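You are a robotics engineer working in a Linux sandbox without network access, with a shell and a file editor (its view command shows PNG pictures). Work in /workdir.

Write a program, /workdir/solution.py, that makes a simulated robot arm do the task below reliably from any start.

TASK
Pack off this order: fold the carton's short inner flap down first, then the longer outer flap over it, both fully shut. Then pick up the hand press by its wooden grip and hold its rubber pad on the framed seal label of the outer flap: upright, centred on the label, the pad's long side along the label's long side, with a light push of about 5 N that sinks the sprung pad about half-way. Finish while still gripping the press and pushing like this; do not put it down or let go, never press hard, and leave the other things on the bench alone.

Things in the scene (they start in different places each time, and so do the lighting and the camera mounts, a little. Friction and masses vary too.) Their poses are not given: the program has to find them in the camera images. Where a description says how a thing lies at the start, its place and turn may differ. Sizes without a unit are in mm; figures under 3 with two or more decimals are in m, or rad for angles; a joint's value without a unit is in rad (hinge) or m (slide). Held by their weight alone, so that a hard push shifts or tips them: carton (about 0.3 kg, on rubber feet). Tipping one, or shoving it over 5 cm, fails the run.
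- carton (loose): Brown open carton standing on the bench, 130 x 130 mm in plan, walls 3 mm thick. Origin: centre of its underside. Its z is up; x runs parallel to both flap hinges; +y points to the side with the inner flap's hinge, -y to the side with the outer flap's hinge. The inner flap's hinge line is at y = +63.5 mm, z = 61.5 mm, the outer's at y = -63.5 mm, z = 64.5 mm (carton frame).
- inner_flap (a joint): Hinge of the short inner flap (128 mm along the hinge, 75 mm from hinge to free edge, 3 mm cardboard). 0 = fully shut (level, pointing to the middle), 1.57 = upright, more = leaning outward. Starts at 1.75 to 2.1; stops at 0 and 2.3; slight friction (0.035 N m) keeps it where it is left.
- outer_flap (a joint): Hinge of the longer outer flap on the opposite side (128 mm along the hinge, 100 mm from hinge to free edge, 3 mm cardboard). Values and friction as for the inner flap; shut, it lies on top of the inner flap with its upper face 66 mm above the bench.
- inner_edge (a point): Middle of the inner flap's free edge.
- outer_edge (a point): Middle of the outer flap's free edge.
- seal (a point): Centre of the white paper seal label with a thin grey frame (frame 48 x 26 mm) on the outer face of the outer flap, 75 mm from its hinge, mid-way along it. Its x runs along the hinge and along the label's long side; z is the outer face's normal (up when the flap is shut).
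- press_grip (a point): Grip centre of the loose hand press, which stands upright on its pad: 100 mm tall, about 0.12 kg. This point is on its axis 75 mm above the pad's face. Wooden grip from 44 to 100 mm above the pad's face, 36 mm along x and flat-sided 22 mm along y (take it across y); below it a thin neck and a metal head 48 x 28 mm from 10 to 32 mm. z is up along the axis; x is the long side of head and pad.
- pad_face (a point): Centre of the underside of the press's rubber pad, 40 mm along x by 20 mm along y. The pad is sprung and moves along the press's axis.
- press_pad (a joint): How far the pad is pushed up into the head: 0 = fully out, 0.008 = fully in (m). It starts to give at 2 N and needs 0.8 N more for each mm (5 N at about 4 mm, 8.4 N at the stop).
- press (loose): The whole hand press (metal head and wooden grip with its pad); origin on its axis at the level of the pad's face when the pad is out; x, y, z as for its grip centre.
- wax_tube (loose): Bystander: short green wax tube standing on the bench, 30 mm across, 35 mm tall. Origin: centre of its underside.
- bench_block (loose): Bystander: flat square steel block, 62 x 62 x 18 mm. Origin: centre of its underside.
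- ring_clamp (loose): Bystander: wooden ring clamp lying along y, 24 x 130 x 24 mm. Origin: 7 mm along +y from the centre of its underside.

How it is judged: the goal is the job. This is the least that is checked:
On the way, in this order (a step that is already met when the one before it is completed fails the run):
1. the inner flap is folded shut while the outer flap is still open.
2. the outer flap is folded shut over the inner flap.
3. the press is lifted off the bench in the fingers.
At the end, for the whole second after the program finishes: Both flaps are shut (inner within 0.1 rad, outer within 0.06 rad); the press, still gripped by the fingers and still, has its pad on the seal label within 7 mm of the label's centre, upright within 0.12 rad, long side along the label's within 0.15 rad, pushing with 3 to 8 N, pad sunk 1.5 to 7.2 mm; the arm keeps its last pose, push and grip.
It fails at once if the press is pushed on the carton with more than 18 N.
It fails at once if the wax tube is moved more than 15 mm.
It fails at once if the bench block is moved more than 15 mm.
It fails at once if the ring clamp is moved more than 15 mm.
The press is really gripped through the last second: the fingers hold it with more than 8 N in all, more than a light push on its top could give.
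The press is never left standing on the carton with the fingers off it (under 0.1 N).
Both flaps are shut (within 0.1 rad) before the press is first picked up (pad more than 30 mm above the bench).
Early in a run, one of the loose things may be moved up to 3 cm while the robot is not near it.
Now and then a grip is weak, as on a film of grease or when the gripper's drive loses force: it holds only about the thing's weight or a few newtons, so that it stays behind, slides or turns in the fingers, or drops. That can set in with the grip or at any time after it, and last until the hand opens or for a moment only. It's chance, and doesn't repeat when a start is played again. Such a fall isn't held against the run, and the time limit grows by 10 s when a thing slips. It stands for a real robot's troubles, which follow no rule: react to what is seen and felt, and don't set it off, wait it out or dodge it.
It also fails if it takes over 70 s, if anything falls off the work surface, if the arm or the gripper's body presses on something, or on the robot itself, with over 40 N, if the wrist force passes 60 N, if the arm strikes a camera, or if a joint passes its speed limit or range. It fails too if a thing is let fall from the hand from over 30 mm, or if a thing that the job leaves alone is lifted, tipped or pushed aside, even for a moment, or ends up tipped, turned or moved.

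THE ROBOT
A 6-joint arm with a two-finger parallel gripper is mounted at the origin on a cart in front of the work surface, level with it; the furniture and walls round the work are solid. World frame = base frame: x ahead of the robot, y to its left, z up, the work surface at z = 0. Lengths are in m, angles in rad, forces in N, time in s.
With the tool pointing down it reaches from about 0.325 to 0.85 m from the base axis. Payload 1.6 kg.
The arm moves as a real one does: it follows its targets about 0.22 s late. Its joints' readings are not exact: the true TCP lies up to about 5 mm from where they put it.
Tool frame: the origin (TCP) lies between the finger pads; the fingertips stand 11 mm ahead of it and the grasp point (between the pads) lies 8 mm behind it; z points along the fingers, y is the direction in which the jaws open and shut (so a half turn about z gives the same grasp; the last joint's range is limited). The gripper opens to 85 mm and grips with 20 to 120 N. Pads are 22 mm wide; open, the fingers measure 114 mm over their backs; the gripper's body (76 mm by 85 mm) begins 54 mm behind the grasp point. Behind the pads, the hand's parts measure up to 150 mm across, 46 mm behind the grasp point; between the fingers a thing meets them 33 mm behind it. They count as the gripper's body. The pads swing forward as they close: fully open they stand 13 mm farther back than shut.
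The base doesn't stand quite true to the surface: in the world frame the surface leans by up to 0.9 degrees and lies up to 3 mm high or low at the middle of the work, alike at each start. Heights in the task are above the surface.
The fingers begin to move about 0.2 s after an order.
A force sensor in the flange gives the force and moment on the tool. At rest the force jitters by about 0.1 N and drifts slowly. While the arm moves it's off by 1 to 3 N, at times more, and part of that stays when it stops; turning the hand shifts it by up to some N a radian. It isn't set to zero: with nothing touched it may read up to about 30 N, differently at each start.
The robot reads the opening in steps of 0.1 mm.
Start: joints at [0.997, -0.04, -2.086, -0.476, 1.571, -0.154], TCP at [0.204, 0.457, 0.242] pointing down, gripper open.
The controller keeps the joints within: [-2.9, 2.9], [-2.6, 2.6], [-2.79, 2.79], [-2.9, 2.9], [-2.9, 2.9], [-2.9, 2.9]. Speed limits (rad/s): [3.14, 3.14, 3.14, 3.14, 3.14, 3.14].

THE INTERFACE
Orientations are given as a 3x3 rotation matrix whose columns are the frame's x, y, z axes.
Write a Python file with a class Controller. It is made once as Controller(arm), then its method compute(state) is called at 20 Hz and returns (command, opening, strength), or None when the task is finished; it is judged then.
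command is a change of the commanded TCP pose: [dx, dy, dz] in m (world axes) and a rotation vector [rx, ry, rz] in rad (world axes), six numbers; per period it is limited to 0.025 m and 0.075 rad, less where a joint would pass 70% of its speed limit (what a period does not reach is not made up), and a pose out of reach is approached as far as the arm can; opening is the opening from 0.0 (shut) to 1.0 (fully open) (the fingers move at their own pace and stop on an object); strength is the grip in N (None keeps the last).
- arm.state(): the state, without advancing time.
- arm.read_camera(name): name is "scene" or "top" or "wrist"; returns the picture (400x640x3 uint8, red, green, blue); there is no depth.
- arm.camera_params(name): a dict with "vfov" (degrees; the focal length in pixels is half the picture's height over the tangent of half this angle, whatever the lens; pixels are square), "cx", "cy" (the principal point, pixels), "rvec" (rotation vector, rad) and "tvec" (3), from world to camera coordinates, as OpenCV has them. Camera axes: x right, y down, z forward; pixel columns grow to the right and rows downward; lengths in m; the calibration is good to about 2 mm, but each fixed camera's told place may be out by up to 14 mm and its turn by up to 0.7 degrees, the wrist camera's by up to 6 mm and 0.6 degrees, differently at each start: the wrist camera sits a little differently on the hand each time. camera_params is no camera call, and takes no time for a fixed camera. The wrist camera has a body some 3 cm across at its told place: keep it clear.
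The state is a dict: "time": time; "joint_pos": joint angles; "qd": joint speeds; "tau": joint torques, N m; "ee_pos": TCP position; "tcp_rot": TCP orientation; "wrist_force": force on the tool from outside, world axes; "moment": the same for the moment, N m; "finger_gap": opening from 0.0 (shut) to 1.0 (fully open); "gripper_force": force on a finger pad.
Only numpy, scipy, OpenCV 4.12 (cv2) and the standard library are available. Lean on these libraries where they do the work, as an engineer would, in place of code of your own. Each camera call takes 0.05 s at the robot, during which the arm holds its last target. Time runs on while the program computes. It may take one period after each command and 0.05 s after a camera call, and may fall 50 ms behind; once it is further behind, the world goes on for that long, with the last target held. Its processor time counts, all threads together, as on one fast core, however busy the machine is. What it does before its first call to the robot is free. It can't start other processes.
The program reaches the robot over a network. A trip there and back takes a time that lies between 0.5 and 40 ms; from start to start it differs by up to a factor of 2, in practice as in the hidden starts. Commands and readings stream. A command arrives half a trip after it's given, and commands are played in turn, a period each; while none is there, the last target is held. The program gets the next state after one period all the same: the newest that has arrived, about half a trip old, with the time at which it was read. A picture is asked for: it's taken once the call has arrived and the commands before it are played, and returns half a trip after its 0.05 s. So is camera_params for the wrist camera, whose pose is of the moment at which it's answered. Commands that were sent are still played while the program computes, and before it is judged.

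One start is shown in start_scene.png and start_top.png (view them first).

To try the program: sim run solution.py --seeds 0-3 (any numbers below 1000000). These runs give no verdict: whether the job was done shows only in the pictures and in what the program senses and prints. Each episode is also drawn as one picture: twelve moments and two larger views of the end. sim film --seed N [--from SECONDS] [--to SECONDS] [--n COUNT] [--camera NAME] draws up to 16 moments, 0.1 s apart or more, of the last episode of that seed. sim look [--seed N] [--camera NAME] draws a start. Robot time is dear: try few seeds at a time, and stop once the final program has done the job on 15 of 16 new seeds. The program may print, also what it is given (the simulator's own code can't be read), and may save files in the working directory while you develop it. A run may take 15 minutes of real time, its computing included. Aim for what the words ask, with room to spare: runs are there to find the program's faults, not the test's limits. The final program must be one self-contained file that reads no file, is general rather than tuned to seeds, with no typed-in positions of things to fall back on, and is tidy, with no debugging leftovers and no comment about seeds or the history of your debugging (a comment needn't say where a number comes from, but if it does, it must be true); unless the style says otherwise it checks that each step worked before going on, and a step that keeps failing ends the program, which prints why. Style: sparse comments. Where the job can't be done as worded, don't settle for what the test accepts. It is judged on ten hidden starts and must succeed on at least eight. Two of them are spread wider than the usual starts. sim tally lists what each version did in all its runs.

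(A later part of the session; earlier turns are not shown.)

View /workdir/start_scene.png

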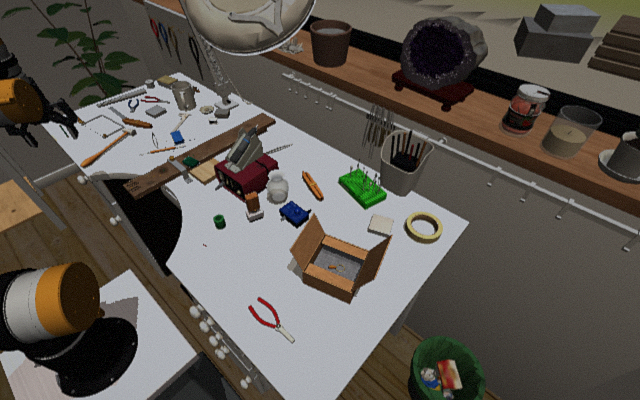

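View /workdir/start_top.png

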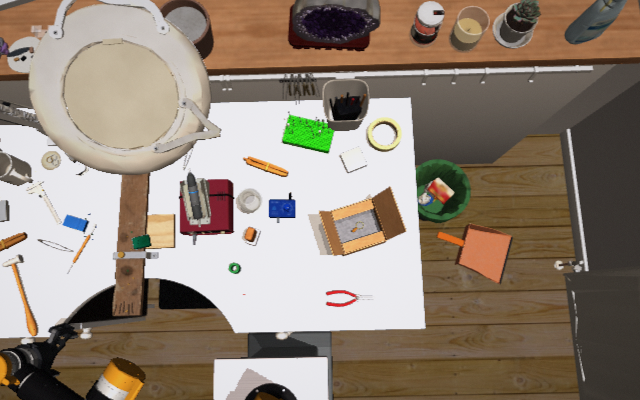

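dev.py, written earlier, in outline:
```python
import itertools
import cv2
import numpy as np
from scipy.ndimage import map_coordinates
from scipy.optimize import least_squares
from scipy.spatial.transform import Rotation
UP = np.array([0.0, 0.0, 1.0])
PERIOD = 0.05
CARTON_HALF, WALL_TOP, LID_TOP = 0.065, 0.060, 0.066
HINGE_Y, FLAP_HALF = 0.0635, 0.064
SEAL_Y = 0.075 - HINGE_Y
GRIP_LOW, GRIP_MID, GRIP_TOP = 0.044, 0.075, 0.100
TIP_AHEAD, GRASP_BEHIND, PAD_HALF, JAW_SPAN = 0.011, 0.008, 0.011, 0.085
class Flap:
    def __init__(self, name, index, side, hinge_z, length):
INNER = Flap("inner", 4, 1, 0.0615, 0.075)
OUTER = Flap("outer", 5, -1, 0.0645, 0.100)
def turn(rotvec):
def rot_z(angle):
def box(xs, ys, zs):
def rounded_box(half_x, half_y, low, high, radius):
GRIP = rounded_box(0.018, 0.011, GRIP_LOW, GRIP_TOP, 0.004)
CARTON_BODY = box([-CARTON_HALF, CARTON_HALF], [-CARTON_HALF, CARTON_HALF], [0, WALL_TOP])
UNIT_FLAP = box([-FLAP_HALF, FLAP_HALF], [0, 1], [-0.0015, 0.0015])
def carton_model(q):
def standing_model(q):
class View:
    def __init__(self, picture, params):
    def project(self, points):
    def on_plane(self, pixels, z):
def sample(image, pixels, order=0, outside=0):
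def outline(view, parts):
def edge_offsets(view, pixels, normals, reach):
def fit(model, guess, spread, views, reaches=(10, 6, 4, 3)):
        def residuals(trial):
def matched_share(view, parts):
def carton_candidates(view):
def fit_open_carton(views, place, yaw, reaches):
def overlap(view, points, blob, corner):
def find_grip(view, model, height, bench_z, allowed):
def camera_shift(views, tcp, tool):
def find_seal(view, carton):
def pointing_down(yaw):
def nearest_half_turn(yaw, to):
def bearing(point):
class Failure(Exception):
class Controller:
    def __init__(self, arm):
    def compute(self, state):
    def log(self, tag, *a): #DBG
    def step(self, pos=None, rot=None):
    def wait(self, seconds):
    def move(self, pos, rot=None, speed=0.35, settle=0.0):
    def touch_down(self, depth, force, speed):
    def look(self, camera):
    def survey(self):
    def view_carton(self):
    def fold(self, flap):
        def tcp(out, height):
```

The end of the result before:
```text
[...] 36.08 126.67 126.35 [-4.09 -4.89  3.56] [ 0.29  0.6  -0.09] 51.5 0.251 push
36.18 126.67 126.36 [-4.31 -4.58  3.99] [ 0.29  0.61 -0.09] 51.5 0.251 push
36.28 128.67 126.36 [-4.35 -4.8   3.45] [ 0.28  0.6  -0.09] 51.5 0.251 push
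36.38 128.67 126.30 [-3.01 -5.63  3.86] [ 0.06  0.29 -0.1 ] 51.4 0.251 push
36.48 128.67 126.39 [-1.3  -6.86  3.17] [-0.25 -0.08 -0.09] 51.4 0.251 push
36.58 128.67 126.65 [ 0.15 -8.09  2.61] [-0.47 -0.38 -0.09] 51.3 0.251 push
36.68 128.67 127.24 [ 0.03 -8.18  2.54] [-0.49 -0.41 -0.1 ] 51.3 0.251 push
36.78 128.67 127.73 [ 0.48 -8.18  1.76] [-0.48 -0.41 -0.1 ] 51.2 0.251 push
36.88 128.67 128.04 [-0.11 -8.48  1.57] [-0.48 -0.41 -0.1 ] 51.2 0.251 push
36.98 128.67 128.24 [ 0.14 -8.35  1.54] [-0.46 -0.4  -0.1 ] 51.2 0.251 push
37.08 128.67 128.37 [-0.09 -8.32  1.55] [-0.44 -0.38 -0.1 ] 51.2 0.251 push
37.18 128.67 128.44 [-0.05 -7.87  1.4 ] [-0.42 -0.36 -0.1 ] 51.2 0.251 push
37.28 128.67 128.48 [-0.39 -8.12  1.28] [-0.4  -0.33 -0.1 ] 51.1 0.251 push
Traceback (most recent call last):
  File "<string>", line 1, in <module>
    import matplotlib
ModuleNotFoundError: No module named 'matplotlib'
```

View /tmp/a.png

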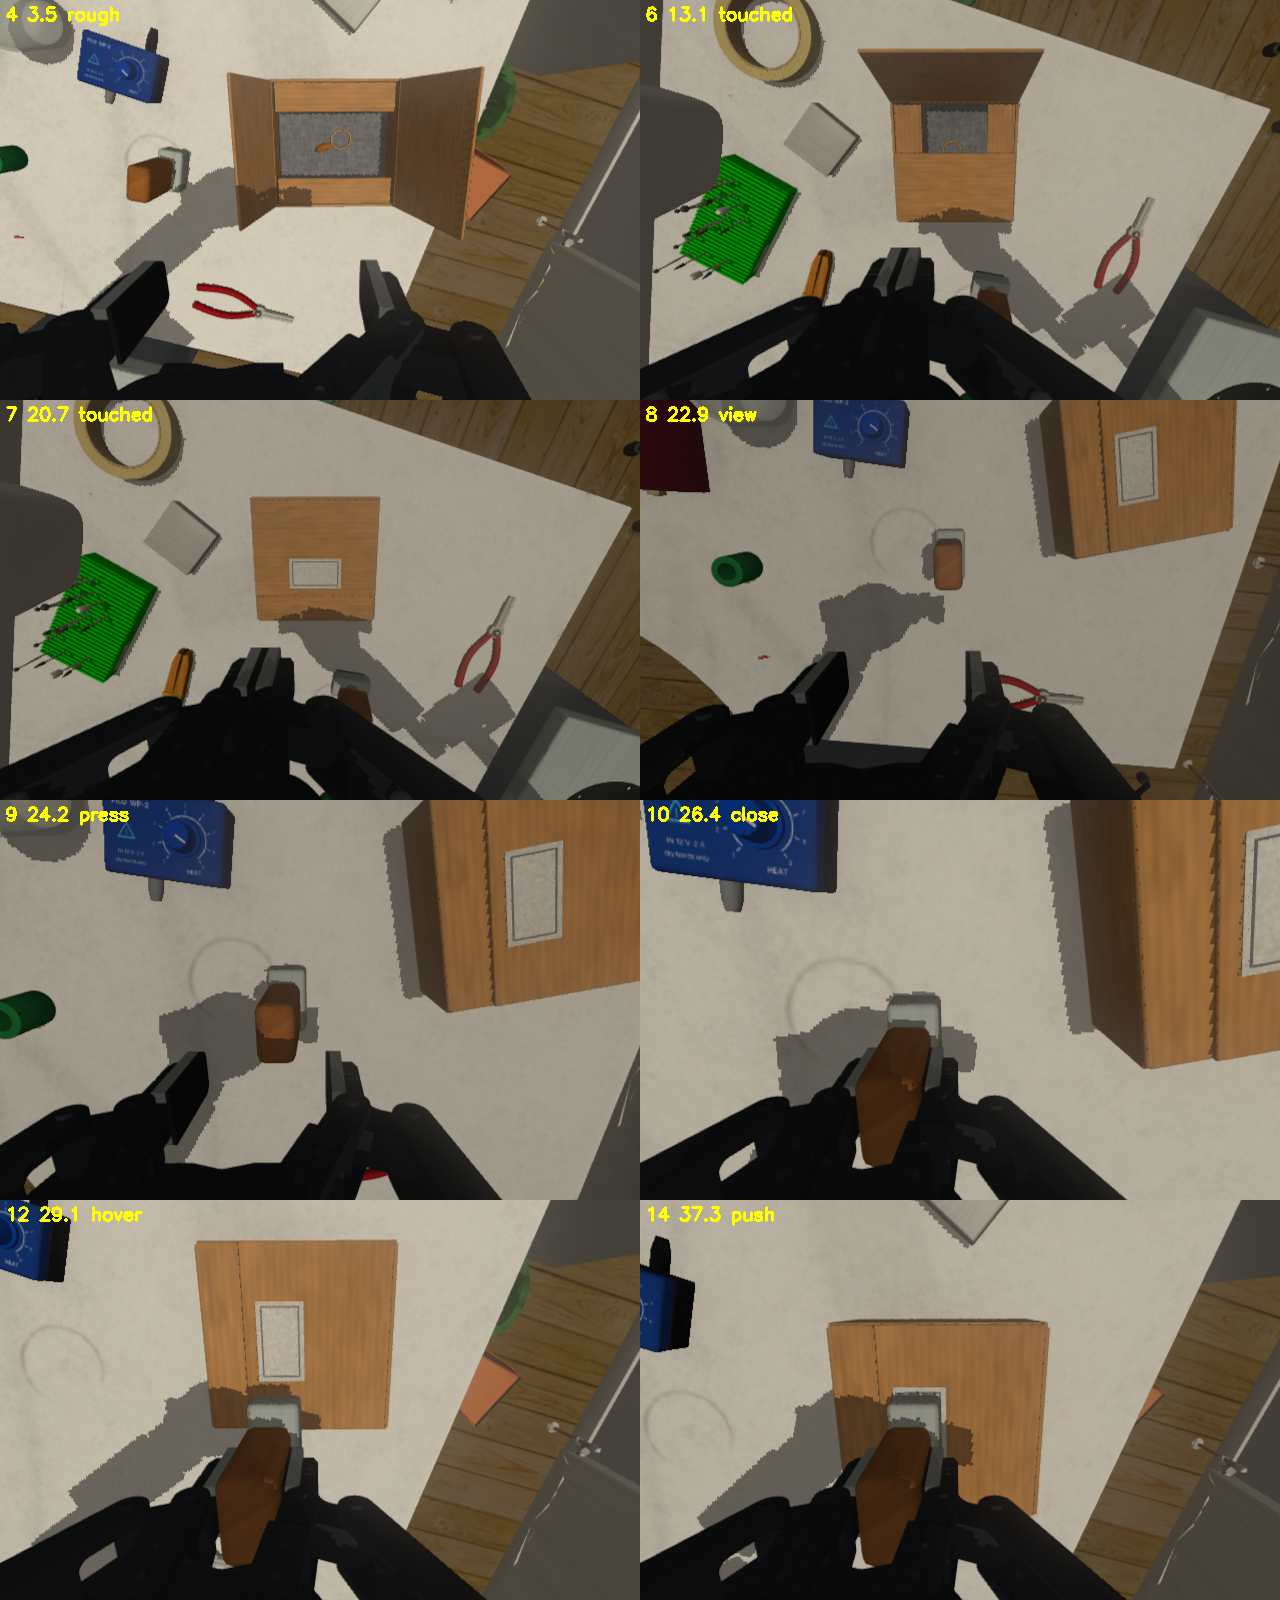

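```bash
cd /workdir; mkdir -p tops; for s in $(seq 10 49); do f=$(sim look --seed $s --camera top | awk '{print $2}'); mv $f tops/$s.png; done
cat > t3.py <<'E'
from dev import *
import pickle,time,io,contextlib
np.set_printoptions(precision=3,suppress=True,linewidth=200)
D,L=pickle.load(open('d/r_127276.pkl','rb'))
print(D[8][1][145:190:10,308], D[8][1][100,560])
v=View(D[8][1],D[8][2]); M=cv2.cvtColor(v.mask*255,8)
O=[]
for i in range(10,50):
    im=cv2.imread(f'tops/{i}.png'); v=View(im[...,::-1],D[0][2])
    with contextlib.redirect_stdout(io.StringIO()):
        q,s=fit_open_carton([v],*next(carton_candidates(v)),(6,4,3)); p,s2=find_grip(v,standing_model,.072,0,lambda p:np.linalg.norm(p-q[:3])<.6)
    u=v.project(p[:3]+UP*.1).round().astype(int) if p is not None else (0,0); w=v.project(q[:3]+rot_z(q[3])@[.05,0,.06]).round().astype(int)
    print(i,q,round(s,2),p,round(s2,2),None if p is None else (p[:3]-q[:3])@rot_z(q[3])[:,:2],im[u[1],u[0],::-1],im[w[1],w[0],::-1])
    O.append(im[130:320,200:456])
cv2.imwrite('/tmp/a.png',np.vstack([np.hstack(O[i:i+5]) for i in range(0,40,5)]))
cv2.imwrite('/tmp/b.png',M)
for f in ('127276','129621'):
  D,L=pickle.load(open(f'd/r_{f}.pkl','rb'))
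  for k in (10,11,12,13,14):
    class A:
        read_camera=lambda s,n:D[k][1]
        camera_params=lambda s,n:D[k][2]
    c=Controller(A()); c.state=D[k][3]; c.shift=D[k][4]; v=c.look('wrist')
    def m(q): return [c.state['ee_pos']+(((GRIP-UP*GRIP_MID)*[1,1,-1])@turn([0,q[3],0]).T+q[:3]-UP*GRASP_BEHIND)@c.state['tcp_rot'].T]
    for sp in ([.003,.002,.005,0],[.003,.002,.005,.1]):
        q,s=fit(m,[0,0,0,0],sp,[v],(14,8,4,3)); print(k,q*1000,round(s,2),end=' | ')
    print()
  print([ (round(st['ee_pos'][2]*1e3,1),round(st['wrist_force'][2],1)) for st,p,t in L if t=='close'][-1], np.array([(st['ee_pos'][2]*1e3,st['wrist_force'][2]) for st,p,t in L if t=='push'][40:90:3]).T)
E
python3 t3.py
```

View /tmp/a.png

```text
[[ 84  59  41]
 [105  69  44]
 [111  71  43]
 [105  68  42]
 [106  68  41]] [122  86  49]
10 [ 0.448 -0.316 -0.004  0.083  1.863  1.92 ] 0.7 [ 0.44 -0.08 -0.    0.07] 0.53 [0.012 0.236] [182 118  80] [185 133  87]
11 [ 0.37  -0.278 -0.    -0.32   1.933  1.941] 0.91 [ 0.386  0.028 -0.     0.724] 0.58 [-0.081  0.296] [181 110  56] [215 153  94]
12 [ 0.475 -0.195 -0.005 -0.259  1.853  1.792] 0.82 [ 0.384 -0.093 -0.     1.917] 0.6 [-0.113  0.076] [174 104  55] [208 151  94]
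13 [ 0.578 -0.248 -0.005 -0.156  1.806  2.043] 0.93 [ 0.477 -0.025 -0.     0.854] 0.6 [-0.134  0.205] [190 125  80] [181 136  91]
14 [ 0.415 -0.131  0.001  0.224  1.957  1.945] 0.9 [ 0.394  0.065 -0.     1.299] 0.69 [0.023 0.196] [168  98  50] [197 140  87]
15 [ 0.423 -0.224 -0.003 -0.389  1.869  1.862] 0.61 [ 0.411  0.044 -0.     1.049] 0.45 [-0.112  0.244] [213 143  95] [223 169 114]
16 [ 0.491 -0.275 -0.005 -0.074  1.924  1.936] 0.85 [ 0.428  0.078 -0.     2.393] 0.62 [-0.088  0.348] [223 138  72] [228 173  99]
17 [ 0.53  -0.327 -0.005 -0.086  1.849  1.872] 0.76 [ 0.424 -0.056 -0.     1.514] 0.61 [-0.129  0.261] [175 119  77] [195 145  92]
18 [ 0.472 -0.234 -0.004 -0.352  2.005  1.932] 0.84 [ 0.436  0.023 -0.     0.176] 0.62 [-0.122  0.229] [183 110  56] [190 135  84]
19 [ 0.569 -0.176 -0.005 -0.295  1.867  1.925] 0.76 [ 0.459 -0.095 -0.     0.436] 0.62 [-0.129  0.046] [200 129  80] [188 141  88]
20 [ 0.459 -0.217 -0.004  0.016  1.852  1.768] 0.79 [ 0.415  0.056 -0.    -0.018] 0.59 [-0.04   0.273] [159  92  49] [91 66 42]
21 [ 0.537 -0.278 -0.003 -0.31   1.951  2.026] 0.69 [ 0.45  -0.023 -0.     1.212] 0.41 [-0.161  0.216] [223 153 105] [218 163 112]
22 [ 0.455 -0.327 -0.004  0.074  1.931  1.999] 0.74 [ 0.456  0.015 -0.     0.259] 0.5 [0.026 0.341] [217 127  64] [222 158  97]
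23 [ 0.47  -0.166 -0.004 -0.297  1.989  1.979] 0.88 [ 0.434 -0.018 -0.     0.124] 0.57 [-0.077  0.131] [179 106  53] [162 111  67]
24 [ 0.431 -0.298 -0.004 -0.011  1.947  1.926] 0.93 [ 0.439  0.051 -0.     2.794] 0.61 [0.005 0.349] [237 158  84] [239 199 137]
25 [ 0.494 -0.198 -0.004 -0.118  1.776  1.761] 0.81 [ 0.463 -0.031 -0.     0.901] 0.51 [-0.05   0.162] [177 117  78] [196 148  98]
26 [ 0.498 -0.202 -0.005  0.129  1.994  1.913] 0.85 [ 0.438 -0.035 -0.    -0.125] 0.57 [-0.038  0.173] [192 127  76] [192 140  93]
27 [ 0.524 -0.3   -0.005 -0.152  2.011  1.991] 0.73 [ 0.435 -0.113 -0.     0.282] 0.63 [-0.116  0.172] [198 120  63] [206 142  86]
28 [ 0.47  -0.265 -0.003 -0.233  1.789  1.828] 0.9 [ 0.396  0.165 -0.     0.735] 0.62 [-0.172  0.401] [174 106  55] [228 178 109]
29 [ 0.471 -0.334 -0.004 -0.165  1.775  1.749] 0.75 [ 0.444  0.024 -0.     1.166] 0.69 [-0.085  0.348] [187 113  57] [187 133  75]
30 [ 0.488 -0.306 -0.005  0.259  1.821  1.818] 0.83 [ 0.465 -0.067 -0.     2.529] 0.6 [0.04  0.237] [193 123  79] [187 141  88]
31 [ 0.555 -0.168 -0.004  0.042  1.881  1.791] 0.82 [ 0.43  -0.101 -0.     0.931] 0.62 [-0.122  0.072] [192 117  60] [206 146  86]
32 [ 0.442 -0.211 -0.005 -0.126  1.987  2.033] 0.9 [ 0.471  0.032 -0.    -0.125] 0.56 [-0.002  0.244] [221 140  74] [239 194 122]
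33 [ 0.388 -0.203 -0.003 -0.285  1.908  1.866] 0.89 [ 0.386 -0.04  -0.     1.681] 0.69 [-0.048  0.156] [222 141  72] [229 172 110]
34 [ 0.513 -0.22  -0.005 -0.101  1.918  1.831] 0.82 [0.455 0.306 0.    1.606] 0.47 [-0.111  0.516] [229 200 152] [233 183 123]
35 [ 0.418 -0.307 -0.003  3.429  1.89   1.92 ] 0.48 [ 0.454 -0.042 -0.     1.054] 0.5 [-0.109 -0.244] [214 148 101] [184 140  96]
36 [ 0.39  -0.261 -0.002 -0.126  1.952  1.919] 0.88 [ 0.42   0.017 -0.     0.706] 0.38 [-0.005  0.279] [195 124  78] [230 176 113]
37 [ 0.445 -0.329 -0.004  0.111  1.871  1.858] 0.75 [ 0.423 -0.14  -0.     1.463] 0.69 [-0.001  0.191] [201 130  61] [217 159  94]
38 [ 0.523 -0.176 -0.005 -0.025  2.029  1.784] 0.84 [ 0.406 -0.098 -0.     0.022] 0.66 [-0.118  0.075] [223 144  90] [216 165 105]
39 [ 0.439 -0.188 -0.005 -0.126  1.977  1.949] 0.92 [ 0.467 -0.012 -0.     0.694] 0.63 [0.006 0.179] [214 130  65] [211 156  92]
40 [ 0.421 -0.272 -0.003 -0.447  2.028  2.027] 0.9 [ 0.436  0.005 -0.     2.248] 0.41 [-0.107  0.256] [193 123  81] [185 137  91]
41 [ 0.558 -0.16  -0.003  0.248  1.92   1.881] 0.5 [ 0.391  0.086 -0.     1.377] 0.68 [-0.102  0.279] [182 105  60] [203 154 108]
42 [ 0.428 -0.262 -0.003  0.06   1.746  1.892] 0.74 [ 0.441 -0.064 -0.     0.549] 0.45 [0.025 0.197] [199 135  95] [214 162 116]
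43 [ 0.554 -0.18  -0.006  0.224  1.874  1.856] 0.88 [ 0.453  0.005 -0.     1.956] 0.61 [-0.057  0.204] [220 126  58] [231 164  94]
44 [ 0.497 -0.279 -0.005  0.312  1.851  1.971] 0.9 [ 0.422 -0.105 -0.     2.676] 0.63 [-0.017  0.189] [154  90  45] [222 156  94]
45 [ 0.465 -0.221 -0.004  0.222  1.918  1.98 ] 0.88 [ 0.445  0.02  -0.     0.432] 0.63 [0.033 0.239] [208 128  67] [194 139  77]
46 [ 0.533 -0.354 -0.002  0.076  1.978  1.838] 0.8 [ 0.449  0.013 -0.     1.819] 0.64 [-0.056  0.372] [208 128  63] [220 161  94]
47 [ 0.502 -0.214 -0.003 -0.25   2.049  1.865] 0.94 [ 0.424  0.023 -0.     2.743] 0.72 [-0.135  0.21 ] [191 115  61] [219 164 100]
48 [ 0.444 -0.274 -0.005  0.14   1.97   1.98 ] 0.88 [ 0.396  0.111 -0.     0.012] 0.49 [0.007 0.388] [215 122  61] [233 168  97]
49 [ 0.481 -0.24  -0.004  3.174  1.92   1.808] 0.54 [ 0.399 -0.064 -0.    -0.144] 0.6 [ 0.076 -0.179] [191 127  83] [181 140  97]
10 [-0.32  -0.769  0.745  0.   ] 0.81 | 10 [  0.096  -0.742   0.254 -13.401] 0.8 | 
11 [-0.384 -0.721 -0.429  0.   ] 0.8 | 11 [ -0.005  -0.63   -0.926 -10.048] 0.8 | 
12 [-0.309 -0.708  0.779  0.   ] 0.81 | 12 [  0.054  -0.682   0.448 -13.353] 0.81 | 
13 [-0.375 -0.567  0.937  0.   ] 0.67 | 13 [-0.094 -0.601  0.677 -9.211] 0.68 | 
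14 [-0.263 -0.797  0.747  0.   ] 0.68 | 14 [  0.04   -0.797   0.361 -10.256] 0.66 | 
(np.float64(66.0), np.float64(-1.3)) [[136.676 136.075 135.478 134.87  134.268 133.686 133.073 132.481 131.883 131.484 130.904 130.275 129.669 129.061 128.459 127.859 127.264]
 [ -3.094  -2.995  -2.957  -3.172  -2.711  -2.885  -3.285  -3.069  -3.4    -0.932  -0.989  -0.13    0.608   1.06    1.642   1.834   2.394]]
10 [ 0.268 -0.246  1.07   0.   ] 0.81 | 10 [-0.345 -0.364  1.828 17.457] 0.82 | 
11 [ 0.272 -0.266 -0.14   0.   ] 0.84 | 11 [-1.099 -0.508  1.529 38.376] 0.84 | 
12 [ 0.313 -0.241  1.098  0.   ] 0.86 | 12 [-0.146 -0.352  1.666 13.278] 0.86 | 
13 [ 0.539 -0.317  1.095  0.   ] 0.78 | 13 [-0.006 -0.391  1.744 14.369] 0.78 | 
14 [ 0.312 -0.335  1.01   0.   ] 0.78 | 14 [-0.098 -0.395  1.511 11.264] 0.78 | 
(np.float64(66.5), np.float64(-7.9)) [[136.882 136.284 135.679 135.073 134.481 133.885 133.286 132.684 132.293 131.696 131.083 130.472 129.867 129.272 128.664 128.07  127.478]
 [ -9.842  -9.986 -10.131 -10.482 -10.394  -9.788 -10.29  -10.347  -8.106  -7.011  -6.368  -6.125  -6.101  -6.1    -5.476  -4.989  -4.391]]
```

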